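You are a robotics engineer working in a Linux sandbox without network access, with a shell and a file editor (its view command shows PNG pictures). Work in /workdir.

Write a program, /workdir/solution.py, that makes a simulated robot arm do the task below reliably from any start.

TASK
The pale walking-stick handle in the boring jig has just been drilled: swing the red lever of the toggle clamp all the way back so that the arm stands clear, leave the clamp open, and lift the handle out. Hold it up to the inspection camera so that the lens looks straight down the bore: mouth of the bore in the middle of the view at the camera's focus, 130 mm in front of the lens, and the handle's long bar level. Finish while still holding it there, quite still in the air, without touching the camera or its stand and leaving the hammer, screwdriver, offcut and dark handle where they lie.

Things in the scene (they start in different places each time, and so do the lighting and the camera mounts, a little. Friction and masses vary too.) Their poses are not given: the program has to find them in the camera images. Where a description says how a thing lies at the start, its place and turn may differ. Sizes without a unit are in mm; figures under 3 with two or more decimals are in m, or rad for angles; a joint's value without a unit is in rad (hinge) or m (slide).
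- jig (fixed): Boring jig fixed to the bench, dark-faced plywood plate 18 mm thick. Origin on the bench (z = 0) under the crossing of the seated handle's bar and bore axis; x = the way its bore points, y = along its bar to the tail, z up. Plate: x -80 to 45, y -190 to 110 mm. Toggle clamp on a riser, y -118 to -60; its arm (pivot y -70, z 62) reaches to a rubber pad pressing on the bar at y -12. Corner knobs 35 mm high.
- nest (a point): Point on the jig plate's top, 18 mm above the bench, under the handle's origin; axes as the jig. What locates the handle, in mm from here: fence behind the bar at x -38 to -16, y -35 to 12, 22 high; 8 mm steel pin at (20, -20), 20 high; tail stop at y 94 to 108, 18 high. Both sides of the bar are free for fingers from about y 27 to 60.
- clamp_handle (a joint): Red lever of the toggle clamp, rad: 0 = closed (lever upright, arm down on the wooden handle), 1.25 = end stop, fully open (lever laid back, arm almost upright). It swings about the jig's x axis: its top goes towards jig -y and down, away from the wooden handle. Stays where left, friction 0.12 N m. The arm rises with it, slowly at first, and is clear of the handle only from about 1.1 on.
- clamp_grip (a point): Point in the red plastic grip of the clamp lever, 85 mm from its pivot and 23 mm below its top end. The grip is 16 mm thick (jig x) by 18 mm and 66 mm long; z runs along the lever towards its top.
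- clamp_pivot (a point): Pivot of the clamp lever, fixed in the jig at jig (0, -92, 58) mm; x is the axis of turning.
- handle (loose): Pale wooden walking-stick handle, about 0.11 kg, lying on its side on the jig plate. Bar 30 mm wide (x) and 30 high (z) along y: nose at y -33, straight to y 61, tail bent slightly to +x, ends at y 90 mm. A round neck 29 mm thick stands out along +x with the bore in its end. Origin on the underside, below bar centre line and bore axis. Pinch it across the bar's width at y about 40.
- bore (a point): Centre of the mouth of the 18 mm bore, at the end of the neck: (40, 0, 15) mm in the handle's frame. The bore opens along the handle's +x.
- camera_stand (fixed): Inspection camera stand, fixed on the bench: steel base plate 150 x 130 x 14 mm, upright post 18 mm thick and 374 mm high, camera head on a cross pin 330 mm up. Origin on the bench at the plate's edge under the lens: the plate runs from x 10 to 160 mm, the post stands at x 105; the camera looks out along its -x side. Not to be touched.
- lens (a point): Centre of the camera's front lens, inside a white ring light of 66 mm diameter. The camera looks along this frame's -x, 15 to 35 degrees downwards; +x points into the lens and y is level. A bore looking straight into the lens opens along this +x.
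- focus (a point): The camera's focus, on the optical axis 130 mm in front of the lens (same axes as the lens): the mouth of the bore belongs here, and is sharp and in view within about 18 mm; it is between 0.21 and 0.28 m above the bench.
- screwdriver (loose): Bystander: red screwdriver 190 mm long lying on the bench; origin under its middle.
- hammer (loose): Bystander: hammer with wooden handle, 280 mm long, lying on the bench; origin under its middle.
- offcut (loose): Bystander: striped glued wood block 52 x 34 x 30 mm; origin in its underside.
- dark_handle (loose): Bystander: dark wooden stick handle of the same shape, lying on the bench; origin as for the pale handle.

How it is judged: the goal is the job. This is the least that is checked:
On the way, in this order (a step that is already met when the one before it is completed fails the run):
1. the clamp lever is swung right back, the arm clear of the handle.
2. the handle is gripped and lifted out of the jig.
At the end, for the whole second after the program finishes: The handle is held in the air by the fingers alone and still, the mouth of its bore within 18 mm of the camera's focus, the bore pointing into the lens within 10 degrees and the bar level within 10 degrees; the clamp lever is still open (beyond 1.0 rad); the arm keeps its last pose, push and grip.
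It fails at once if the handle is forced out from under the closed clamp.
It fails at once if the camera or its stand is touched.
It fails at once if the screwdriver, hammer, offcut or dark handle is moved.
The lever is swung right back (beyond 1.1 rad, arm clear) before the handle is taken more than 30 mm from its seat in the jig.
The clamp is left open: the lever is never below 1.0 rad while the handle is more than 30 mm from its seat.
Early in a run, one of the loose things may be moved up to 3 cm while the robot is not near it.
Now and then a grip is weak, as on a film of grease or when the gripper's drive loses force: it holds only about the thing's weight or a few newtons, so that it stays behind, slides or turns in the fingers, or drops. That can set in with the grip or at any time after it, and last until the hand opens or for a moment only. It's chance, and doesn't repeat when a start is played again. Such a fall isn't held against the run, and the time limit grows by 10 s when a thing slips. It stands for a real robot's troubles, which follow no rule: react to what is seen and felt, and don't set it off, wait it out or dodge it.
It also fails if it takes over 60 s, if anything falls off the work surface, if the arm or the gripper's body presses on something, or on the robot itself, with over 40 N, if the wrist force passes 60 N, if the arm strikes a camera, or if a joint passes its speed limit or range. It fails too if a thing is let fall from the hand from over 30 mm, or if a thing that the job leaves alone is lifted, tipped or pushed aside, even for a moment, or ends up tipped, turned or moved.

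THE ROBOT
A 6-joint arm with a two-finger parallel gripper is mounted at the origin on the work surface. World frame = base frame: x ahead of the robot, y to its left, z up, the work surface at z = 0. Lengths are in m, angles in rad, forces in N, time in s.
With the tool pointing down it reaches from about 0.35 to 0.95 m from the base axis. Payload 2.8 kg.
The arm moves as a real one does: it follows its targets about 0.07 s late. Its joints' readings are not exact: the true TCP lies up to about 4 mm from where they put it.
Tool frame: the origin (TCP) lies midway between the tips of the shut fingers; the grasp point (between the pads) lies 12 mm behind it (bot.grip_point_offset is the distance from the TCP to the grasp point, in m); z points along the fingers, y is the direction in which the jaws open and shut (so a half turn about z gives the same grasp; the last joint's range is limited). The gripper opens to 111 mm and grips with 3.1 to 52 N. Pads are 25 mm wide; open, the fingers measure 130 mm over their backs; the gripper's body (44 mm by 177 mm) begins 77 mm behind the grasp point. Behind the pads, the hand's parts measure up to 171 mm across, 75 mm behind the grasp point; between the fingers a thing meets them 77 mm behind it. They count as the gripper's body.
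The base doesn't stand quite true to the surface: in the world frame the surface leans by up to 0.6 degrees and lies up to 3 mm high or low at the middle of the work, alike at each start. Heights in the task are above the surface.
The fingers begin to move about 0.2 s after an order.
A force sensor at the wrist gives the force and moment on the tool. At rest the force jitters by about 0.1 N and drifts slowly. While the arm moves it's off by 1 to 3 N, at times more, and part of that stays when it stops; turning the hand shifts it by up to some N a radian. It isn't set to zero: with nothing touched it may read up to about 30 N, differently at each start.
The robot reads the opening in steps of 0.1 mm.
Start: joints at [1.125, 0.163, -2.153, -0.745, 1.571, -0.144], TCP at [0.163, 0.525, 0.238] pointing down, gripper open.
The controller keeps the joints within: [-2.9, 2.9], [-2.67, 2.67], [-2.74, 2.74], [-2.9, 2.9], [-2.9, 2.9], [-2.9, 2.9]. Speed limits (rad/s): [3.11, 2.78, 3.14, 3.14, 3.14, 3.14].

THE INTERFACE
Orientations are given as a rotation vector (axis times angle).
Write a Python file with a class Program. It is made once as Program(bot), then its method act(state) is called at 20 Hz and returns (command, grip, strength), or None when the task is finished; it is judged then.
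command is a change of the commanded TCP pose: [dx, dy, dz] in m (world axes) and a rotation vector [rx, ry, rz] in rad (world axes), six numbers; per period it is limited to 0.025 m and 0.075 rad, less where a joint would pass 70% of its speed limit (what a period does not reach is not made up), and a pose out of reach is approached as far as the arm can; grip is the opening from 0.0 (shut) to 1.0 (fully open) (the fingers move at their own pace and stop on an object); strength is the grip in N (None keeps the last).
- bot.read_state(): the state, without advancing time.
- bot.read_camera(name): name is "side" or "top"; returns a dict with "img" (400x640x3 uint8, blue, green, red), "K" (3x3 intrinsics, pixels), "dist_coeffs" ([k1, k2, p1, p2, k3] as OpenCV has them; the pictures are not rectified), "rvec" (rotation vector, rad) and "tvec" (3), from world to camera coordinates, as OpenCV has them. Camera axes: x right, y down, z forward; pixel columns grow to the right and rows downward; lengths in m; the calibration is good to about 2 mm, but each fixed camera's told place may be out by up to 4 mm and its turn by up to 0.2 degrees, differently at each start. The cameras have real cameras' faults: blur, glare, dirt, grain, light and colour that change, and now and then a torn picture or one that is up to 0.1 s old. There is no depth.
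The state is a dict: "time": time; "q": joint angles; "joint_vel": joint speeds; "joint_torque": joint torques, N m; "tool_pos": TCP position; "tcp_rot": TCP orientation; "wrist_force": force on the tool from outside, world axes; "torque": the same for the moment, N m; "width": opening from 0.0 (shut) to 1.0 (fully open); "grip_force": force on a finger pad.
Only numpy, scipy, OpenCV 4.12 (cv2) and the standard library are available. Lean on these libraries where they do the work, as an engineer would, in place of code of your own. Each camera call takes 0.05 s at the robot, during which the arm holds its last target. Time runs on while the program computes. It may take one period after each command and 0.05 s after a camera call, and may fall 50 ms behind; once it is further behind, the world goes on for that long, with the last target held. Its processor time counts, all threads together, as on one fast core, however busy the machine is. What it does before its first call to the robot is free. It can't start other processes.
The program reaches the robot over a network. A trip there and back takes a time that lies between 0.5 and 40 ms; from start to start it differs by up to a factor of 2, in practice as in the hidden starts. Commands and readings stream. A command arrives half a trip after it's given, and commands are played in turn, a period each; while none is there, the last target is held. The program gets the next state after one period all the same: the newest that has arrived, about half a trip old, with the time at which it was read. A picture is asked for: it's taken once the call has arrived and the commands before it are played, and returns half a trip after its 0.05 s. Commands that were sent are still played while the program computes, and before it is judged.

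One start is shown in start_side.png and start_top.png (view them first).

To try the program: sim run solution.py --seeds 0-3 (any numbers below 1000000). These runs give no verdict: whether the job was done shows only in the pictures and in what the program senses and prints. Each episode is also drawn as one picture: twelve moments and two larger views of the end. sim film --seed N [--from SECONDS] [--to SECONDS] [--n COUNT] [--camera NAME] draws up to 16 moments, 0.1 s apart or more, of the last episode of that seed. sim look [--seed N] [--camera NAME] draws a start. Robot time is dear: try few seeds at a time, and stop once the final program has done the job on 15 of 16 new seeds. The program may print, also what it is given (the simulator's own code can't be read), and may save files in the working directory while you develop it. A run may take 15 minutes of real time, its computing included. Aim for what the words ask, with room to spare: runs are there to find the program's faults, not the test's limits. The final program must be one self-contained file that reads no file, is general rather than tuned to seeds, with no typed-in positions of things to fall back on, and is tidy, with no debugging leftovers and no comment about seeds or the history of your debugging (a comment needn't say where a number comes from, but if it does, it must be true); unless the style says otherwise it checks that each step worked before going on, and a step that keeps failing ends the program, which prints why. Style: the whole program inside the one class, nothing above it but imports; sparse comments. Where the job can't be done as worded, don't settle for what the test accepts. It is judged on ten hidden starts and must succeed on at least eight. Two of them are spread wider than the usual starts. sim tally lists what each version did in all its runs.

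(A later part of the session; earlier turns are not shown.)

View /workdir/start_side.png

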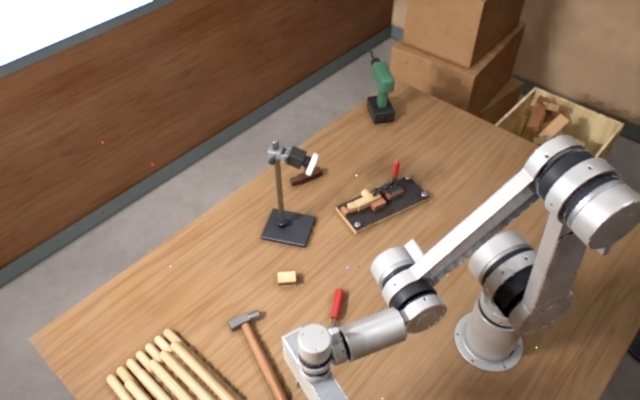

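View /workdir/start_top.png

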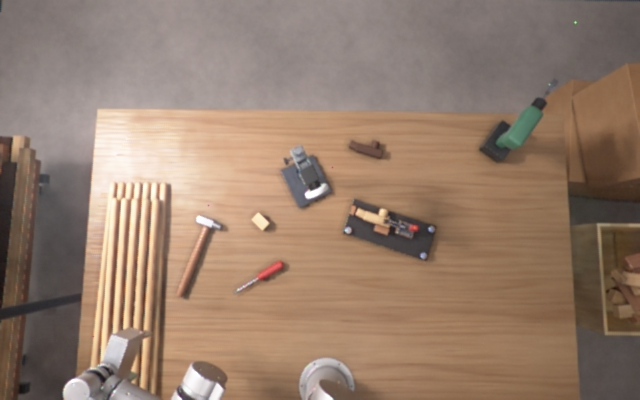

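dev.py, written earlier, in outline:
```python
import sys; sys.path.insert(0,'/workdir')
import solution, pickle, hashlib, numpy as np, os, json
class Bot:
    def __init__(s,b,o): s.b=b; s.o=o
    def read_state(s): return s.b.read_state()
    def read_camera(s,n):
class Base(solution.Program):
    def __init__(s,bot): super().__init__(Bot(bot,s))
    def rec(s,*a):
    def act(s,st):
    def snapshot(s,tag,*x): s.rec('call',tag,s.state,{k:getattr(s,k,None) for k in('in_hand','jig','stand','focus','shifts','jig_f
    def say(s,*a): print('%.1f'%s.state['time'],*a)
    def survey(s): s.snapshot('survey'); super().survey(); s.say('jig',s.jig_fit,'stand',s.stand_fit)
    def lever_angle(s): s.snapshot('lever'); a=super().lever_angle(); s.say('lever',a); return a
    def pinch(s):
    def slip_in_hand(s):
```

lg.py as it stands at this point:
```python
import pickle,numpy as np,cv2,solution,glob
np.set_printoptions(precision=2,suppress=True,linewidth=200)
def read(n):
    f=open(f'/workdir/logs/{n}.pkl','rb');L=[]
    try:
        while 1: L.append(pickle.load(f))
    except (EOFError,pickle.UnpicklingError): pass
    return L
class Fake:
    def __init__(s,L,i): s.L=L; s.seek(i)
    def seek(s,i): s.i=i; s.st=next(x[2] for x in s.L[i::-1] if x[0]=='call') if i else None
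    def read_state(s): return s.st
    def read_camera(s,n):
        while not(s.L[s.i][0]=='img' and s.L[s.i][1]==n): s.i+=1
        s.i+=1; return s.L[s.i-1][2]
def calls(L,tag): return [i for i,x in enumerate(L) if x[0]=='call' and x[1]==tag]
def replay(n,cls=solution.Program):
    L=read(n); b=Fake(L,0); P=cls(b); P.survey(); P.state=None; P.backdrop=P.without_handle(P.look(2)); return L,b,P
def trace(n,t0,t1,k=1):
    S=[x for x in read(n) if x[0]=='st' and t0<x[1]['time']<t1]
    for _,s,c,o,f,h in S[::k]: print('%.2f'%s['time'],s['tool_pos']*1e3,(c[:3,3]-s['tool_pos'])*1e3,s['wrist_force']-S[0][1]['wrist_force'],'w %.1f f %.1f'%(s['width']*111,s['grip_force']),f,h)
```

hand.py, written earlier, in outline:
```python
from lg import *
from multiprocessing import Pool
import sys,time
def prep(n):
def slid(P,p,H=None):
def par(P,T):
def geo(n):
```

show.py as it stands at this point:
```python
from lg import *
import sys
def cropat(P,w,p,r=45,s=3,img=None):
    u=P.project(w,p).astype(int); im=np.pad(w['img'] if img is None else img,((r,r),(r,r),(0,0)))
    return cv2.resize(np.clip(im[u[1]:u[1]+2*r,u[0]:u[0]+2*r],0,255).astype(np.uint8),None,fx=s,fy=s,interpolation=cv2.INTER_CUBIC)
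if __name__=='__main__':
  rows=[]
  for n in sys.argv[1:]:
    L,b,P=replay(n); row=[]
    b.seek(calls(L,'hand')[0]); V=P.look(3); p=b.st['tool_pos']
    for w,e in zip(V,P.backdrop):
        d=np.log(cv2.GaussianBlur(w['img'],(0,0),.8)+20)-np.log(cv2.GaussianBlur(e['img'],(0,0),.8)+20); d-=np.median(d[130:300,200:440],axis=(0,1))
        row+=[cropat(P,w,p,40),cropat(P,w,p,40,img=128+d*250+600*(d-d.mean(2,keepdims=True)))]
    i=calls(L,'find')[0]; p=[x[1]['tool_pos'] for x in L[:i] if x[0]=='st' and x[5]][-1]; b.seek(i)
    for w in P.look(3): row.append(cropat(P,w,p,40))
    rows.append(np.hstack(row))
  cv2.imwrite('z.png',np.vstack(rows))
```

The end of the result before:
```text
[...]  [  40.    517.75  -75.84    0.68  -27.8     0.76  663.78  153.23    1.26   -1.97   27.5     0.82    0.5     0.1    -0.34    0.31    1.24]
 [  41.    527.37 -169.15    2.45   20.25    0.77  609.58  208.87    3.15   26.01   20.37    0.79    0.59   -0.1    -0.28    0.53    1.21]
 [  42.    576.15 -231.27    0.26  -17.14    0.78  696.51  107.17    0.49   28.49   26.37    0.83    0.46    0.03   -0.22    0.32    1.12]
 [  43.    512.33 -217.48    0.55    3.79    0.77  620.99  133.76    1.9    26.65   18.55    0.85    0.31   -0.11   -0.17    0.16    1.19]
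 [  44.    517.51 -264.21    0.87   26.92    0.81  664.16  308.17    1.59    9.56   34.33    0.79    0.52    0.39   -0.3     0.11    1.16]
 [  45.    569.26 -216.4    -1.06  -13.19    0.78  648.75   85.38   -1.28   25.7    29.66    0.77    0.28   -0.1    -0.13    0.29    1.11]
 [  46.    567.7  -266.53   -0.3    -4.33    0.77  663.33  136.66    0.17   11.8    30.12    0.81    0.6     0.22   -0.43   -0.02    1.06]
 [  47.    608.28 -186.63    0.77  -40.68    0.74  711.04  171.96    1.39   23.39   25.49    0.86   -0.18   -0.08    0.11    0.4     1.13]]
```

```bash
cd /workdir; cat > d5.py <<'E'
import sys; sys.path.insert(0,'/workdir')
import dev, numpy as np
CASES={(.526,-.026):'none',(.538,-.095):'off',(.571,-.077):'jig',(.558,-.204):'roll',(.578,-.068):'jig2',(.512,-.239):'yaw',(.512,-.217):'hang'}
class Program(dev.Base):
    n=0
    def survey(s):
        super().survey(); s.case=CASES[min(CASES,key=lambda k:np.linalg.norm(k-s.jig_fit[:2]))]; s.say(s.case)
        if s.case=='off': s.seat=s.seat@s.pose((.007,0,0))
    def present(s):
        s.n+=1
        if s.n>1 or s.case in('none','off'): yield from super().present(); return
        H=np.linalg.inv(s.in_hand)
        if s.case=='jig': T=s.seat@s.pose((-.009,.006,.027),(0,0,.12))@H
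        if s.case=='jig2': T=s.seat@s.pose((-.035,.03,.026),(0,0,.5))@H
        if s.case=='roll': T=s.pose((*s.free_spot(),.043))@s.pose(turn=(0,0,.3))@s.pose(turn=(0,-.85,0))@H
        if s.case=='yaw': T=s.pose((*s.free_spot(),.035),(0,0,-2.4*np.sign(s.inverse(s.target)[5])*-1))@H
        if s.case=='hang':
            # let the handle swing down in a minimal grip by pressing its nose is not possible in air: lay it down from a hanging start instead
            yield from s.set_down(); raise s.Slipped('dev set down')
        yield from s.travel(s.at_height(.19,T)); yield from s.line(T,.12); yield from s.wait(.2)
        s.opening=.1; s.holding=False; yield from s.wait(.8); raise s.Slipped('dev release')
E
sim run d5.py --seeds 29,14,26,38
```

```text
seed 29: stopped at 12.51 s: the force at the wrist passed 60 N (12.51 s, 1.38 s of it while the program computed)
  peaks (forces smoothed over 0.04 s; joint_speed as a share of its limit): {'wrist_N': 60.96, 'joint_speed': 0.51}
  printed:
    log 46a2bb_0
    0.5 jig [ 0.5261 -0.0259 -0.0011 -0.144 ] stand [ 0.6692  0.0345 -0.001   0.2879  0.5876]
    0.5 none
seed 14: ran (29.93 s, 2.75 s of it while the program computed)
  peaks (forces smoothed over 0.04 s; joint_speed as a share of its limit): {'wrist_N': 17.62, 'joint_speed': 0.48}
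  printed:
    log c2ad07_0
    0.5 jig [ 0.5379 -0.0951  0.0015  0.0313] stand [ 0.6409  0.1133  0.0018 -0.0615  0.4657]
    0.5 off
    14.1 lever 1.2750000000000001
    18.1 pinched, moved [0. 0. 0.] 0.03153536409516943
    22.9 in hand [ 1.6 23.1]
    25.4 in hand [5.2 6.4]
    28.1 in hand [ 2.5 20.6]
seed 26: stopped at 60.00 s: out of time (60.0 s, 5.38 s of it while the program computed)
  peaks (forces smoothed over 0.04 s; joint_speed as a share of its limit): {'wrist_N': 14.43, 'joint_speed': 0.46}
  printed:
    log bfaa37_0
    0.5 jig [ 0.5709 -0.0773  0.0006  0.4663] stand [0.6485 0.1644 0.0003 0.1156 0.5124]
    0.5 jig
    14.2 lever 1.0250000000000001
    18.1 pinched, moved [0. 0. 0.] 0.02998080389329488
    At 23.4 s dev release.
    28.2 found [ 0.5732 -0.0683  0.0469] [ 0.7477  0.6641 -0.0009] [-0.1127  0.1281  0.9853]
    At 36.3 s the fingers did not close on the bar.
    41.1 found [ 0.5704 -0.063   0.0576] [ 0.1517 -0.2702 -0.9508] [ 0.8657  0.5005 -0.0041]
    53.9 found [ 0.5673 -0.0708  0.0387] [0.9118 0.4094 0.0315] [-0.0377  0.007   0.9993]
seed 38: stopped at 27.21 s: the force at the wrist passed 60 N (27.21 s, 1.28 s of it while the program computed)
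  peaks (forces smoothed over 0.04 s; joint_speed as a share of its limit): {'wrist_N': 60.55, 'joint_speed': 0.47}
  printed:
    log c0e3fa_0
    0.4 jig [ 0.5577 -0.2038 -0.0005  0.0308] stand [ 0.6229  0.1891  0.0004 -0.0518  0.4875]
    0.4 roll
    14.3 lever 1.075
    20.2 pinched, moved [-2.5698 -0.0791  0.    ] 0.03053600396539293
    At 27.2 s dev release.
seed 14 drawn, picture: /workdir/pics/film_72_14.png
seed 26 drawn, picture: /workdir/pics/film_72_26.png
seed 29 drawn, picture: /workdir/pics/film_72_29.png
seed 38 drawn, picture: /workdir/pics/film_72_38.png
4 run
```

```bash
cd /workdir; sim film --seed 29 --from 10.9 --to 12.5 --n 9 --camera top; sim film --seed 26 --from 22 --to 56 --n 16 --camera side; python3 - <<'E'
from lg import *
trace('46a2bb_0',11,13,2); print(); trace('c0e3fa_0',25.5,28,2); print(); trace('c2ad07_0',16.5,19.5,2); print(); trace('bfaa37_0',33,36.5,3)
E
```

View /workdir/pics/film_72_29.png

```text
picture: /workdir/pics/part_0_29.png
picture: /workdir/pics/part_1_26.png
11.01 [ 499.87 -181.76  131.16] [ 3.46 -1.28 37.35] [0. 0. 0.] w 0.4 f 0.0 20.0 False
11.11 [ 501.11 -182.43  153.87] [ 2.23 -0.61 29.08] [ 0.17  0.64 -0.41] w 0.4 f 0.0 20.0 False
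11.21 [ 502.83 -183.36  176.27] [ 0.5   0.32 12.72] [-0.72 -0.93  1.39] w 0.4 f 0.0 20.0 False
11.31 [ 503.55 -183.76  188.5 ] [-0.22  0.71  1.5 ] [-0.05 -1.45  2.5 ] w 0.4 f 0.0 20.0 False
11.41 [ 503.05 -183.49  190.08] [ 0.45  0.81 -0.32] [ 0.17 -0.79  0.08] w 0.4 f 0.0 20.0 False
11.51 [ 502.84 -183.2   189.81] [ 1.7   2.82 -1.52] [-0.01 -1.26  0.38] w 0.4 f 0.0 20.0 False
11.61 [ 503.47 -181.48  189.76] [ 3.74  7.18 -5.36] [-0.19 -1.    0.56] w 1.3 f 0.0 20.0 False
11.71 [ 505.31 -176.99  187.84] [  6.13  13.13 -10.  ] [-0.98 -1.01  1.42] w 10.9 f 0.0 20.0 False
11.81 [ 510.89 -169.55  184.56] [  5.51  19.34 -15.13] [-0.01  0.09  1.03] w 22.9 f 0.0 20.0 False
11.91 [ 517.27 -157.84  178.  ] [  3.81  22.62 -17.59] [-2.84 -2.92  0.19] w 35.1 f 0.0 20.0 False
12.01 [ 522.02 -142.87  168.33] [  3.09  22.93 -16.93] [-0.91 -1.23  0.02] w 47.4 f 0.0 20.0 False
12.11 [ 526.33 -127.32  158.69] [  2.11  22.87 -16.24] [-0.28 -1.58 -0.13] w 54.9 f 0.0 20.0 False
12.21 [ 530.08 -111.72  149.53] [  1.    22.94 -15.96] [-0.94 -1.97  2.13] w 55.9 f 0.0 20.0 False
12.31 [533.14 -96.02 140.57] [ -0.14  23.04 -15.81] [-3.25 -1.22 -0.25] w 56.0 f 0.0 20.0 False
12.41 [535.66 -80.34 131.88] [ -1.45  23.26 -15.84] [-1.28 -4.83 12.78] w 56.0 f 7.4 20.0 False

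25.54 [ 387.68 -595.85   92.6 ] [  0.08  -1.6  -15.61] [0. 0. 0.] w 30.5 f 43.4 45.0 True
25.64 [ 387.37 -594.4    79.96] [  0.39  -3.05 -14.5 ] [-0.38  0.36  0.16] w 30.5 f 43.4 45.0 True
25.74 [ 387.3  -594.11   68.18] [  0.46  -3.34 -13.43] [-0.23  0.26 -1.14] w 30.5 f 43.4 45.0 True
25.84 [ 387.57 -595.31   57.79] [  0.19  -2.14 -11.38] [-0.3  -0.12  0.27] w 30.5 f 43.4 45.0 True
25.94 [ 387.65 -595.72   48.25] [ 0.11 -1.73 -6.75] [ 0.38 -0.08 -0.19] w 30.5 f 43.4 45.0 True
26.04 [ 387.68 -595.83   41.65] [ 0.08 -1.62 -2.03] [-0.82  0.15 -0.02] w 30.5 f 43.4 45.0 True
26.14 [ 387.76 -596.21   39.2 ] [-0.   -1.24  0.12] [-0.25 -0.26 -0.13] w 30.5 f 43.4 45.0 True
26.24 [ 387.9  -596.82   39.51] [-0.13 -0.63 -0.19] [ 0.02 -0.01  0.  ] w 30.5 f 43.4 45.0 True
26.34 [ 387.92 -596.92   39.59] [-0.15 -0.53 -0.26] [-0.17 -0.12  0.39] w 30.5 f 43.4 45.0 True
26.44 [ 387.92 -596.93   39.59] [-0.15 -0.52 -0.26] [-0.14 -0.25  0.26] w 30.5 f 43.4 45.0 False
26.54 [ 387.92 -596.93   39.59] [-0.15 -0.52 -0.26] [-0.14 -0.17  0.36] w 30.5 f 43.4 45.0 False
26.64 [ 387.91 -596.93   39.58] [-0.15 -0.53 -0.26] [-0.12 -0.05  0.43] w 31.4 f 0.5 45.0 False
26.74 [ 387.92 -596.93   39.59] [-0.16 -0.52 -0.27] [-0.19 -0.07  0.68] w 41.0 f 0.3 45.0 False
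26.84 [ 387.93 -596.93   39.61] [-0.17 -0.52 -0.29] [-0.23 -0.06  1.15] w 52.9 f 0.0 45.0 False
26.94 [ 387.93 -596.93   39.61] [-0.17 -0.52 -0.29] [-0.18 -0.17  1.17] w 65.2 f 0.0 45.0 False
27.04 [ 387.93 -596.94   39.62] [-0.17 -0.51 -0.29] [-0.28 -0.05  1.11] w 77.4 f 0.0 45.0 False
27.14 [ 389.21 -596.81   41.1 ] [-1.45 -0.64 -1.77] [ 0.15 15.43 23.28] w 89.6 f 11.3 45.0 False

16.54 [541.24 -56.77  34.01] [ 2.49 -1.14 -3.74] [0. 0. 0.] w 56.0 f 0.0 20.0 False
16.64 [541.65 -56.88  30.5 ] [ 2.08 -1.03 -1.63] [ 1.01  0.2  -0.59] w 56.0 f 0.0 20.0 False
16.74 [542.55 -57.11  28.79] [ 1.19 -0.8  -0.31] [ 0.49 -0.92  0.16] w 56.0 f 0.0 20.0 False
16.84 [543.16 -57.26  28.55] [ 0.57 -0.65 -0.09] [ 0.23 -1.01  0.14] w 56.0 f 0.0 20.0 False
16.94 [543.56 -57.36  28.8 ] [ 0.17 -0.54 -0.34] [ 0.67 -1.04  0.13] w 56.0 f 0.0 20.0 False
17.04 [543.68 -57.4   28.86] [ 0.05 -0.51 -0.4 ] [ 0.36 -0.89  0.07] w 56.0 f 0.0 8.0 False
17.14 [543.76 -57.41  28.89] [-0.03 -0.49 -0.43] [ 0.55 -0.98  0.11] w 56.0 f 0.0 8.0 False
17.24 [543.81 -57.42  28.92] [-0.08 -0.48 -0.45] [ 0.53 -0.86  0.01] w 55.5 f 0.0 8.0 False
17.34 [543.84 -57.43  28.93] [-0.11 -0.47 -0.47] [ 0.4  -0.82 -0.01] w 46.5 f 0.0 8.0 False
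17.44 [543.82 -57.39  28.91] [-0.09 -0.51 -0.45] [-0.59  1.41  0.14] w 34.6 f 0.7 8.0 False
17.54 [543.8  -57.41  28.9 ] [-0.07 -0.49 -0.44] [-1.69  0.26  0.32] w 32.3 f 7.7 8.0 False
17.64 [543.81 -57.41  28.9 ] [-0.07 -0.5  -0.44] [-1.54  0.06  0.33] w 32.3 f 7.7 8.0 False
17.74 [543.71 -57.45  28.87] [ 0.02 -0.45 -0.41] [-9.23  2.    6.75] w 31.6 f 43.5 45.0 False
17.84 [543.72 -57.46  28.88] [ 0.01 -0.44 -0.41] [-8.29  2.16  5.7 ] w 31.5 f 43.3 45.0 False
17.94 [543.72 -57.46  28.88] [ 0.01 -0.44 -0.42] [-8.3   2.2   5.61] w 31.5 f 43.3 45.0 False
18.04 [543.73 -57.46  28.88] [ 0.   -0.44 -0.42] [-8.24  2.26  5.63] w 31.5 f 43.3 45.0 False
18.14 [543.73 -57.46  28.88] [ 0.   -0.44 -0.2 ] [-8.24  2.15  5.72] w 31.5 f 43.3 45.0 True
18.24 [543.72 -57.47  28.88] [ 0.01 -0.44  1.22] [-8.26  2.1   5.61] w 31.5 f 43.3 45.0 True
18.34 [543.72 -57.46  28.88] [ 0.01 -0.44  4.93] [-8.36  2.17  5.55] w 31.5 f 43.3 45.0 True
18.44 [543.7  -57.51  29.5 ] [ 0.03 -0.4  10.61] [-6.52 -0.53 -2.74] w 31.5 f 43.1 45.0 True
18.54 [543.7  -57.51  33.23] [ 0.03 -0.39 14.73] [-7.14  0.55 -3.93] w 31.5 f 43.3 45.0 True
18.64 [544.18 -57.82  40.53] [-0.45 -0.09 14.73] [-13.3    0.99  -4.71] w 31.6 f 44.4 45.0 True
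18.74 [544.91 -58.26  49.2 ] [-1.18  0.36 11.1 ] [-16.17  -0.33  -4.73] w 31.8 f 45.1 45.0 True
18.84 [547.71 -58.89  58.81] [-3.98  0.99  3.95] [ 0.17 -0.76 -0.37] w 31.4 f 41.9 45.0 True
18.94 [547.68 -58.88  63.53] [-3.95  0.98 -0.11] [ 0.69 -0.99 -1.6 ] w 31.4 f 41.9 45.0 True
19.04 [547.34 -58.79  65.36] [-3.61  0.9  -1.79] [ 0.58 -1.28 -1.42] w 31.4 f 41.9 45.0 True
19.14 [545.51 -58.33  64.42] [-1.78  0.64  0.89] [-0.04 -0.77 -0.83] w 31.4 f 41.9 45.0 True
19.24 [544.17 -57.99  63.79] [-0.47  1.07  7.99] [ 0.72 -1.09 -1.31] w 31.4 f 41.9 45.0 True
19.34 [543.08 -57.49  66.23] [ 0.57  2.15 18.79] [ 0.06 -0.98 -1.94] w 31.4 f 41.9 45.0 True
19.44 [542.42 -56.17  75.23] [ 1.16  3.1  29.08] [ 0.46 -1.29 -1.07] w 31.4 f 41.9 45.0 True

33.01 [547.26 -36.04  71.95] [-1.57 -1.25 -2.71] [0. 0. 0.] w 50.0 f 0.0 45.0 False
33.16 [547.61 -36.95  69.61] [-1.91 -0.35 -0.51] [0.15 0.4  0.  ] w 50.0 f 0.0 45.0 False
33.31 [547.06 -37.03  69.44] [-1.29 -0.36 -0.98] [0.13 0.33 0.04] w 50.0 f 0.0 45.0 False
33.46 [546.65 -37.2   69.57] [-0.66 -0.43 -2.97] [ 0.32  0.16 -0.04] w 50.0 f 0.0 45.0 False
33.61 [547.5  -37.55  70.42] [-1.21 -0.43 -6.55] [0.52 0.21 0.41] w 50.0 f 0.0 45.0 False
33.76 [546.37 -37.68  66.12] [ 0.25 -0.67 -5.12] [-0.06 -0.57  0.46] w 50.0 f 0.0 45.0 False
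33.91 [544.77 -37.77  60.73] [ 2.18 -0.96 -2.6 ] [ 0.18 -0.66  0.24] w 50.0 f 0.0 45.0 False
34.06 [544.58 -38.06  57.42] [ 2.7  -1.04 -2.17] [ 0.16 -0.09 -0.34] w 50.0 f 0.0 45.0 False
34.21 [546.47 -38.72  55.43] [ 1.14 -0.76 -3.04] [ 0.08  0.26 -0.  ] w 50.0 f 0.0 45.0 False
34.36 [547.32 -39.2   52.76] [ 0.62 -0.65 -3.25] [-0.04  0.12  0.16] w 50.0 f 0.0 45.0 False
34.51 [547.88 -39.63  49.96] [ 0.38 -0.6  -3.33] [ 0.23  0.27 -0.  ] w 50.0 f 0.0 45.0 False
34.66 [548.33 -40.04  47.15] [ 0.27 -0.55 -3.39] [-0.39  0.28  0.14] w 50.0 f 0.0 45.0 False
34.81 [548.72 -40.45  44.32] [ 0.2  -0.52 -3.44] [ 0.19 -0.14  0.41] w 50.0 f 0.1 45.0 False
34.96 [549.07 -40.84  41.45] [ 0.18 -0.5  -3.39] [-0.01  0.45  0.18] w 50.0 f 0.1 45.0 False
35.11 [549.39 -41.01  38.56] [ 0.11 -0.62 -2.73] [ 0.09 -0.49  0.48] w 50.0 f 0.0 45.0 False
35.26 [549.54 -41.3   36.15] [ 0.07 -0.46 -1.34] [-0.62  0.08 -0.  ] w 50.0 f 0.0 45.0 False
35.41 [549.67 -41.44  35.18] [-0.04 -0.34 -0.52] [-0.19  0.14  0.04] w 50.0 f 0.0 45.0 False
35.56 [549.82 -41.31  35.21] [-0.18 -0.47 -0.55] [-0.33  0.17  0.22] w 50.0 f 0.0 45.0 False
35.71 [549.82 -41.31  35.21] [-0.18 -0.47 -0.55] [-0.2   0.06  0.39] w 50.0 f 0.0 8.0 False
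35.86 [549.81 -41.31  35.2 ] [-0.18 -0.47 -0.54] [-0.32 -0.01  0.31] w 49.5 f 0.1 8.0 False
36.01 [549.81 -41.32  35.21] [-0.18 -0.46 -0.55] [-0.57 -0.15  0.41] w 42.1 f 7.5 8.0 False
36.16 [549.82 -41.32  35.21] [-0.18 -0.46 -0.55] [-0.49 -0.29  0.32] w 42.1 f 7.5 8.0 False
36.31 [549.81 -41.32  35.21] [-0.18 -0.46 -0.55] [-0.59 -0.22  0.32] w 42.1 f 7.5 8.0 False
36.46 [549.81 -41.32  35.21] [-0.18 -0.46 -0.55] [-0.56 -0.34  0.42] w 42.1 f 7.5 8.0 False
```

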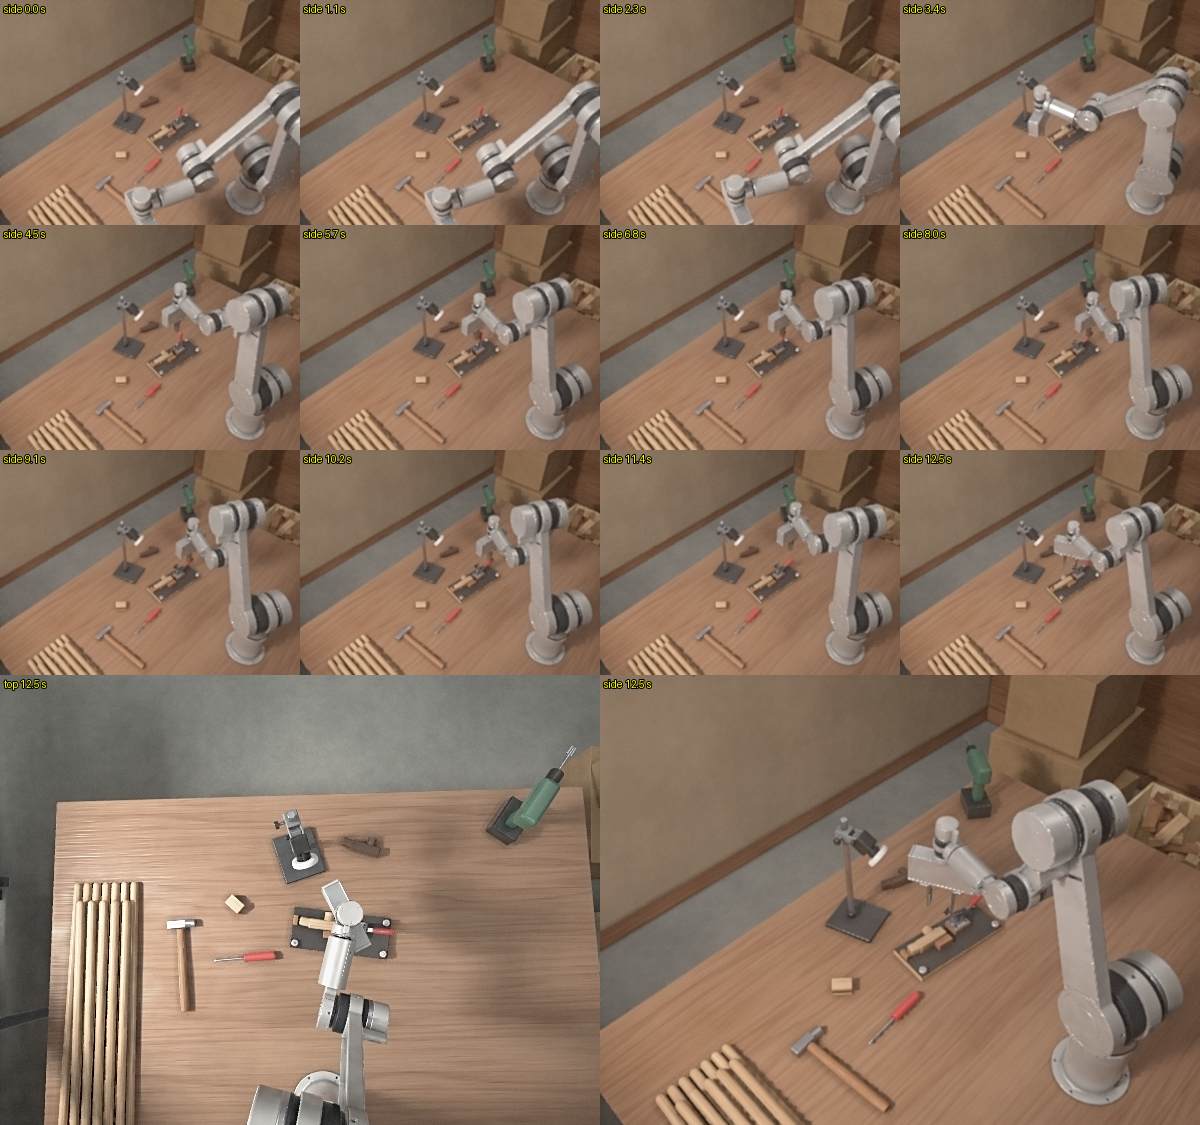

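```bash
cd /workdir; cat > fh.py <<'E'
from hand import *
from show import cropat
rows=[]
for n in sys.argv[1:]:
  L,b,P=replay(n)
  for i in calls(L,'find'):
    b.seek(i); H=P.find_handle(); b.seek(i); row=[]; J=np.linalg.inv(P.seat)@H; print(J[:3,3]*1e3,np.degrees(cv2.Rodrigues(J[:3,:3])[0].ravel()))
    for v in P.look(3):
        c=(H@(0,.028,0,1))[:3]; im=cropat(P,v,c,32,7); u=P.project(v,c).astype(int); row.append(im.copy())
        ids=P.raster(v,P.place(P.handle,H))[(u[1]-32)*4:(u[1]+32)*4,(u[0]-32)*4:(u[0]+32)*4]
        cs,_=cv2.findContours(cv2.resize(np.uint8(ids>0),im.shape[1::-1]),0,1); cv2.drawContours(im,cs,-1,(255,0,0),1); row.append(im)
    rows.append(np.hstack(row))
cv2.imwrite('z.png',np.vstack(rows))
E
python3 fh.py bfaa37_0
```

View /workdir/z.png

```text
[ 6.07  7.02 13.3 ] [-9.77 -1.23 14.86]
[ 5.93 12.94 23.99] [-16.77  88.87 -11.55]
[-0.31  7.35  5.07] [-1.29 -1.78 -2.56]
```

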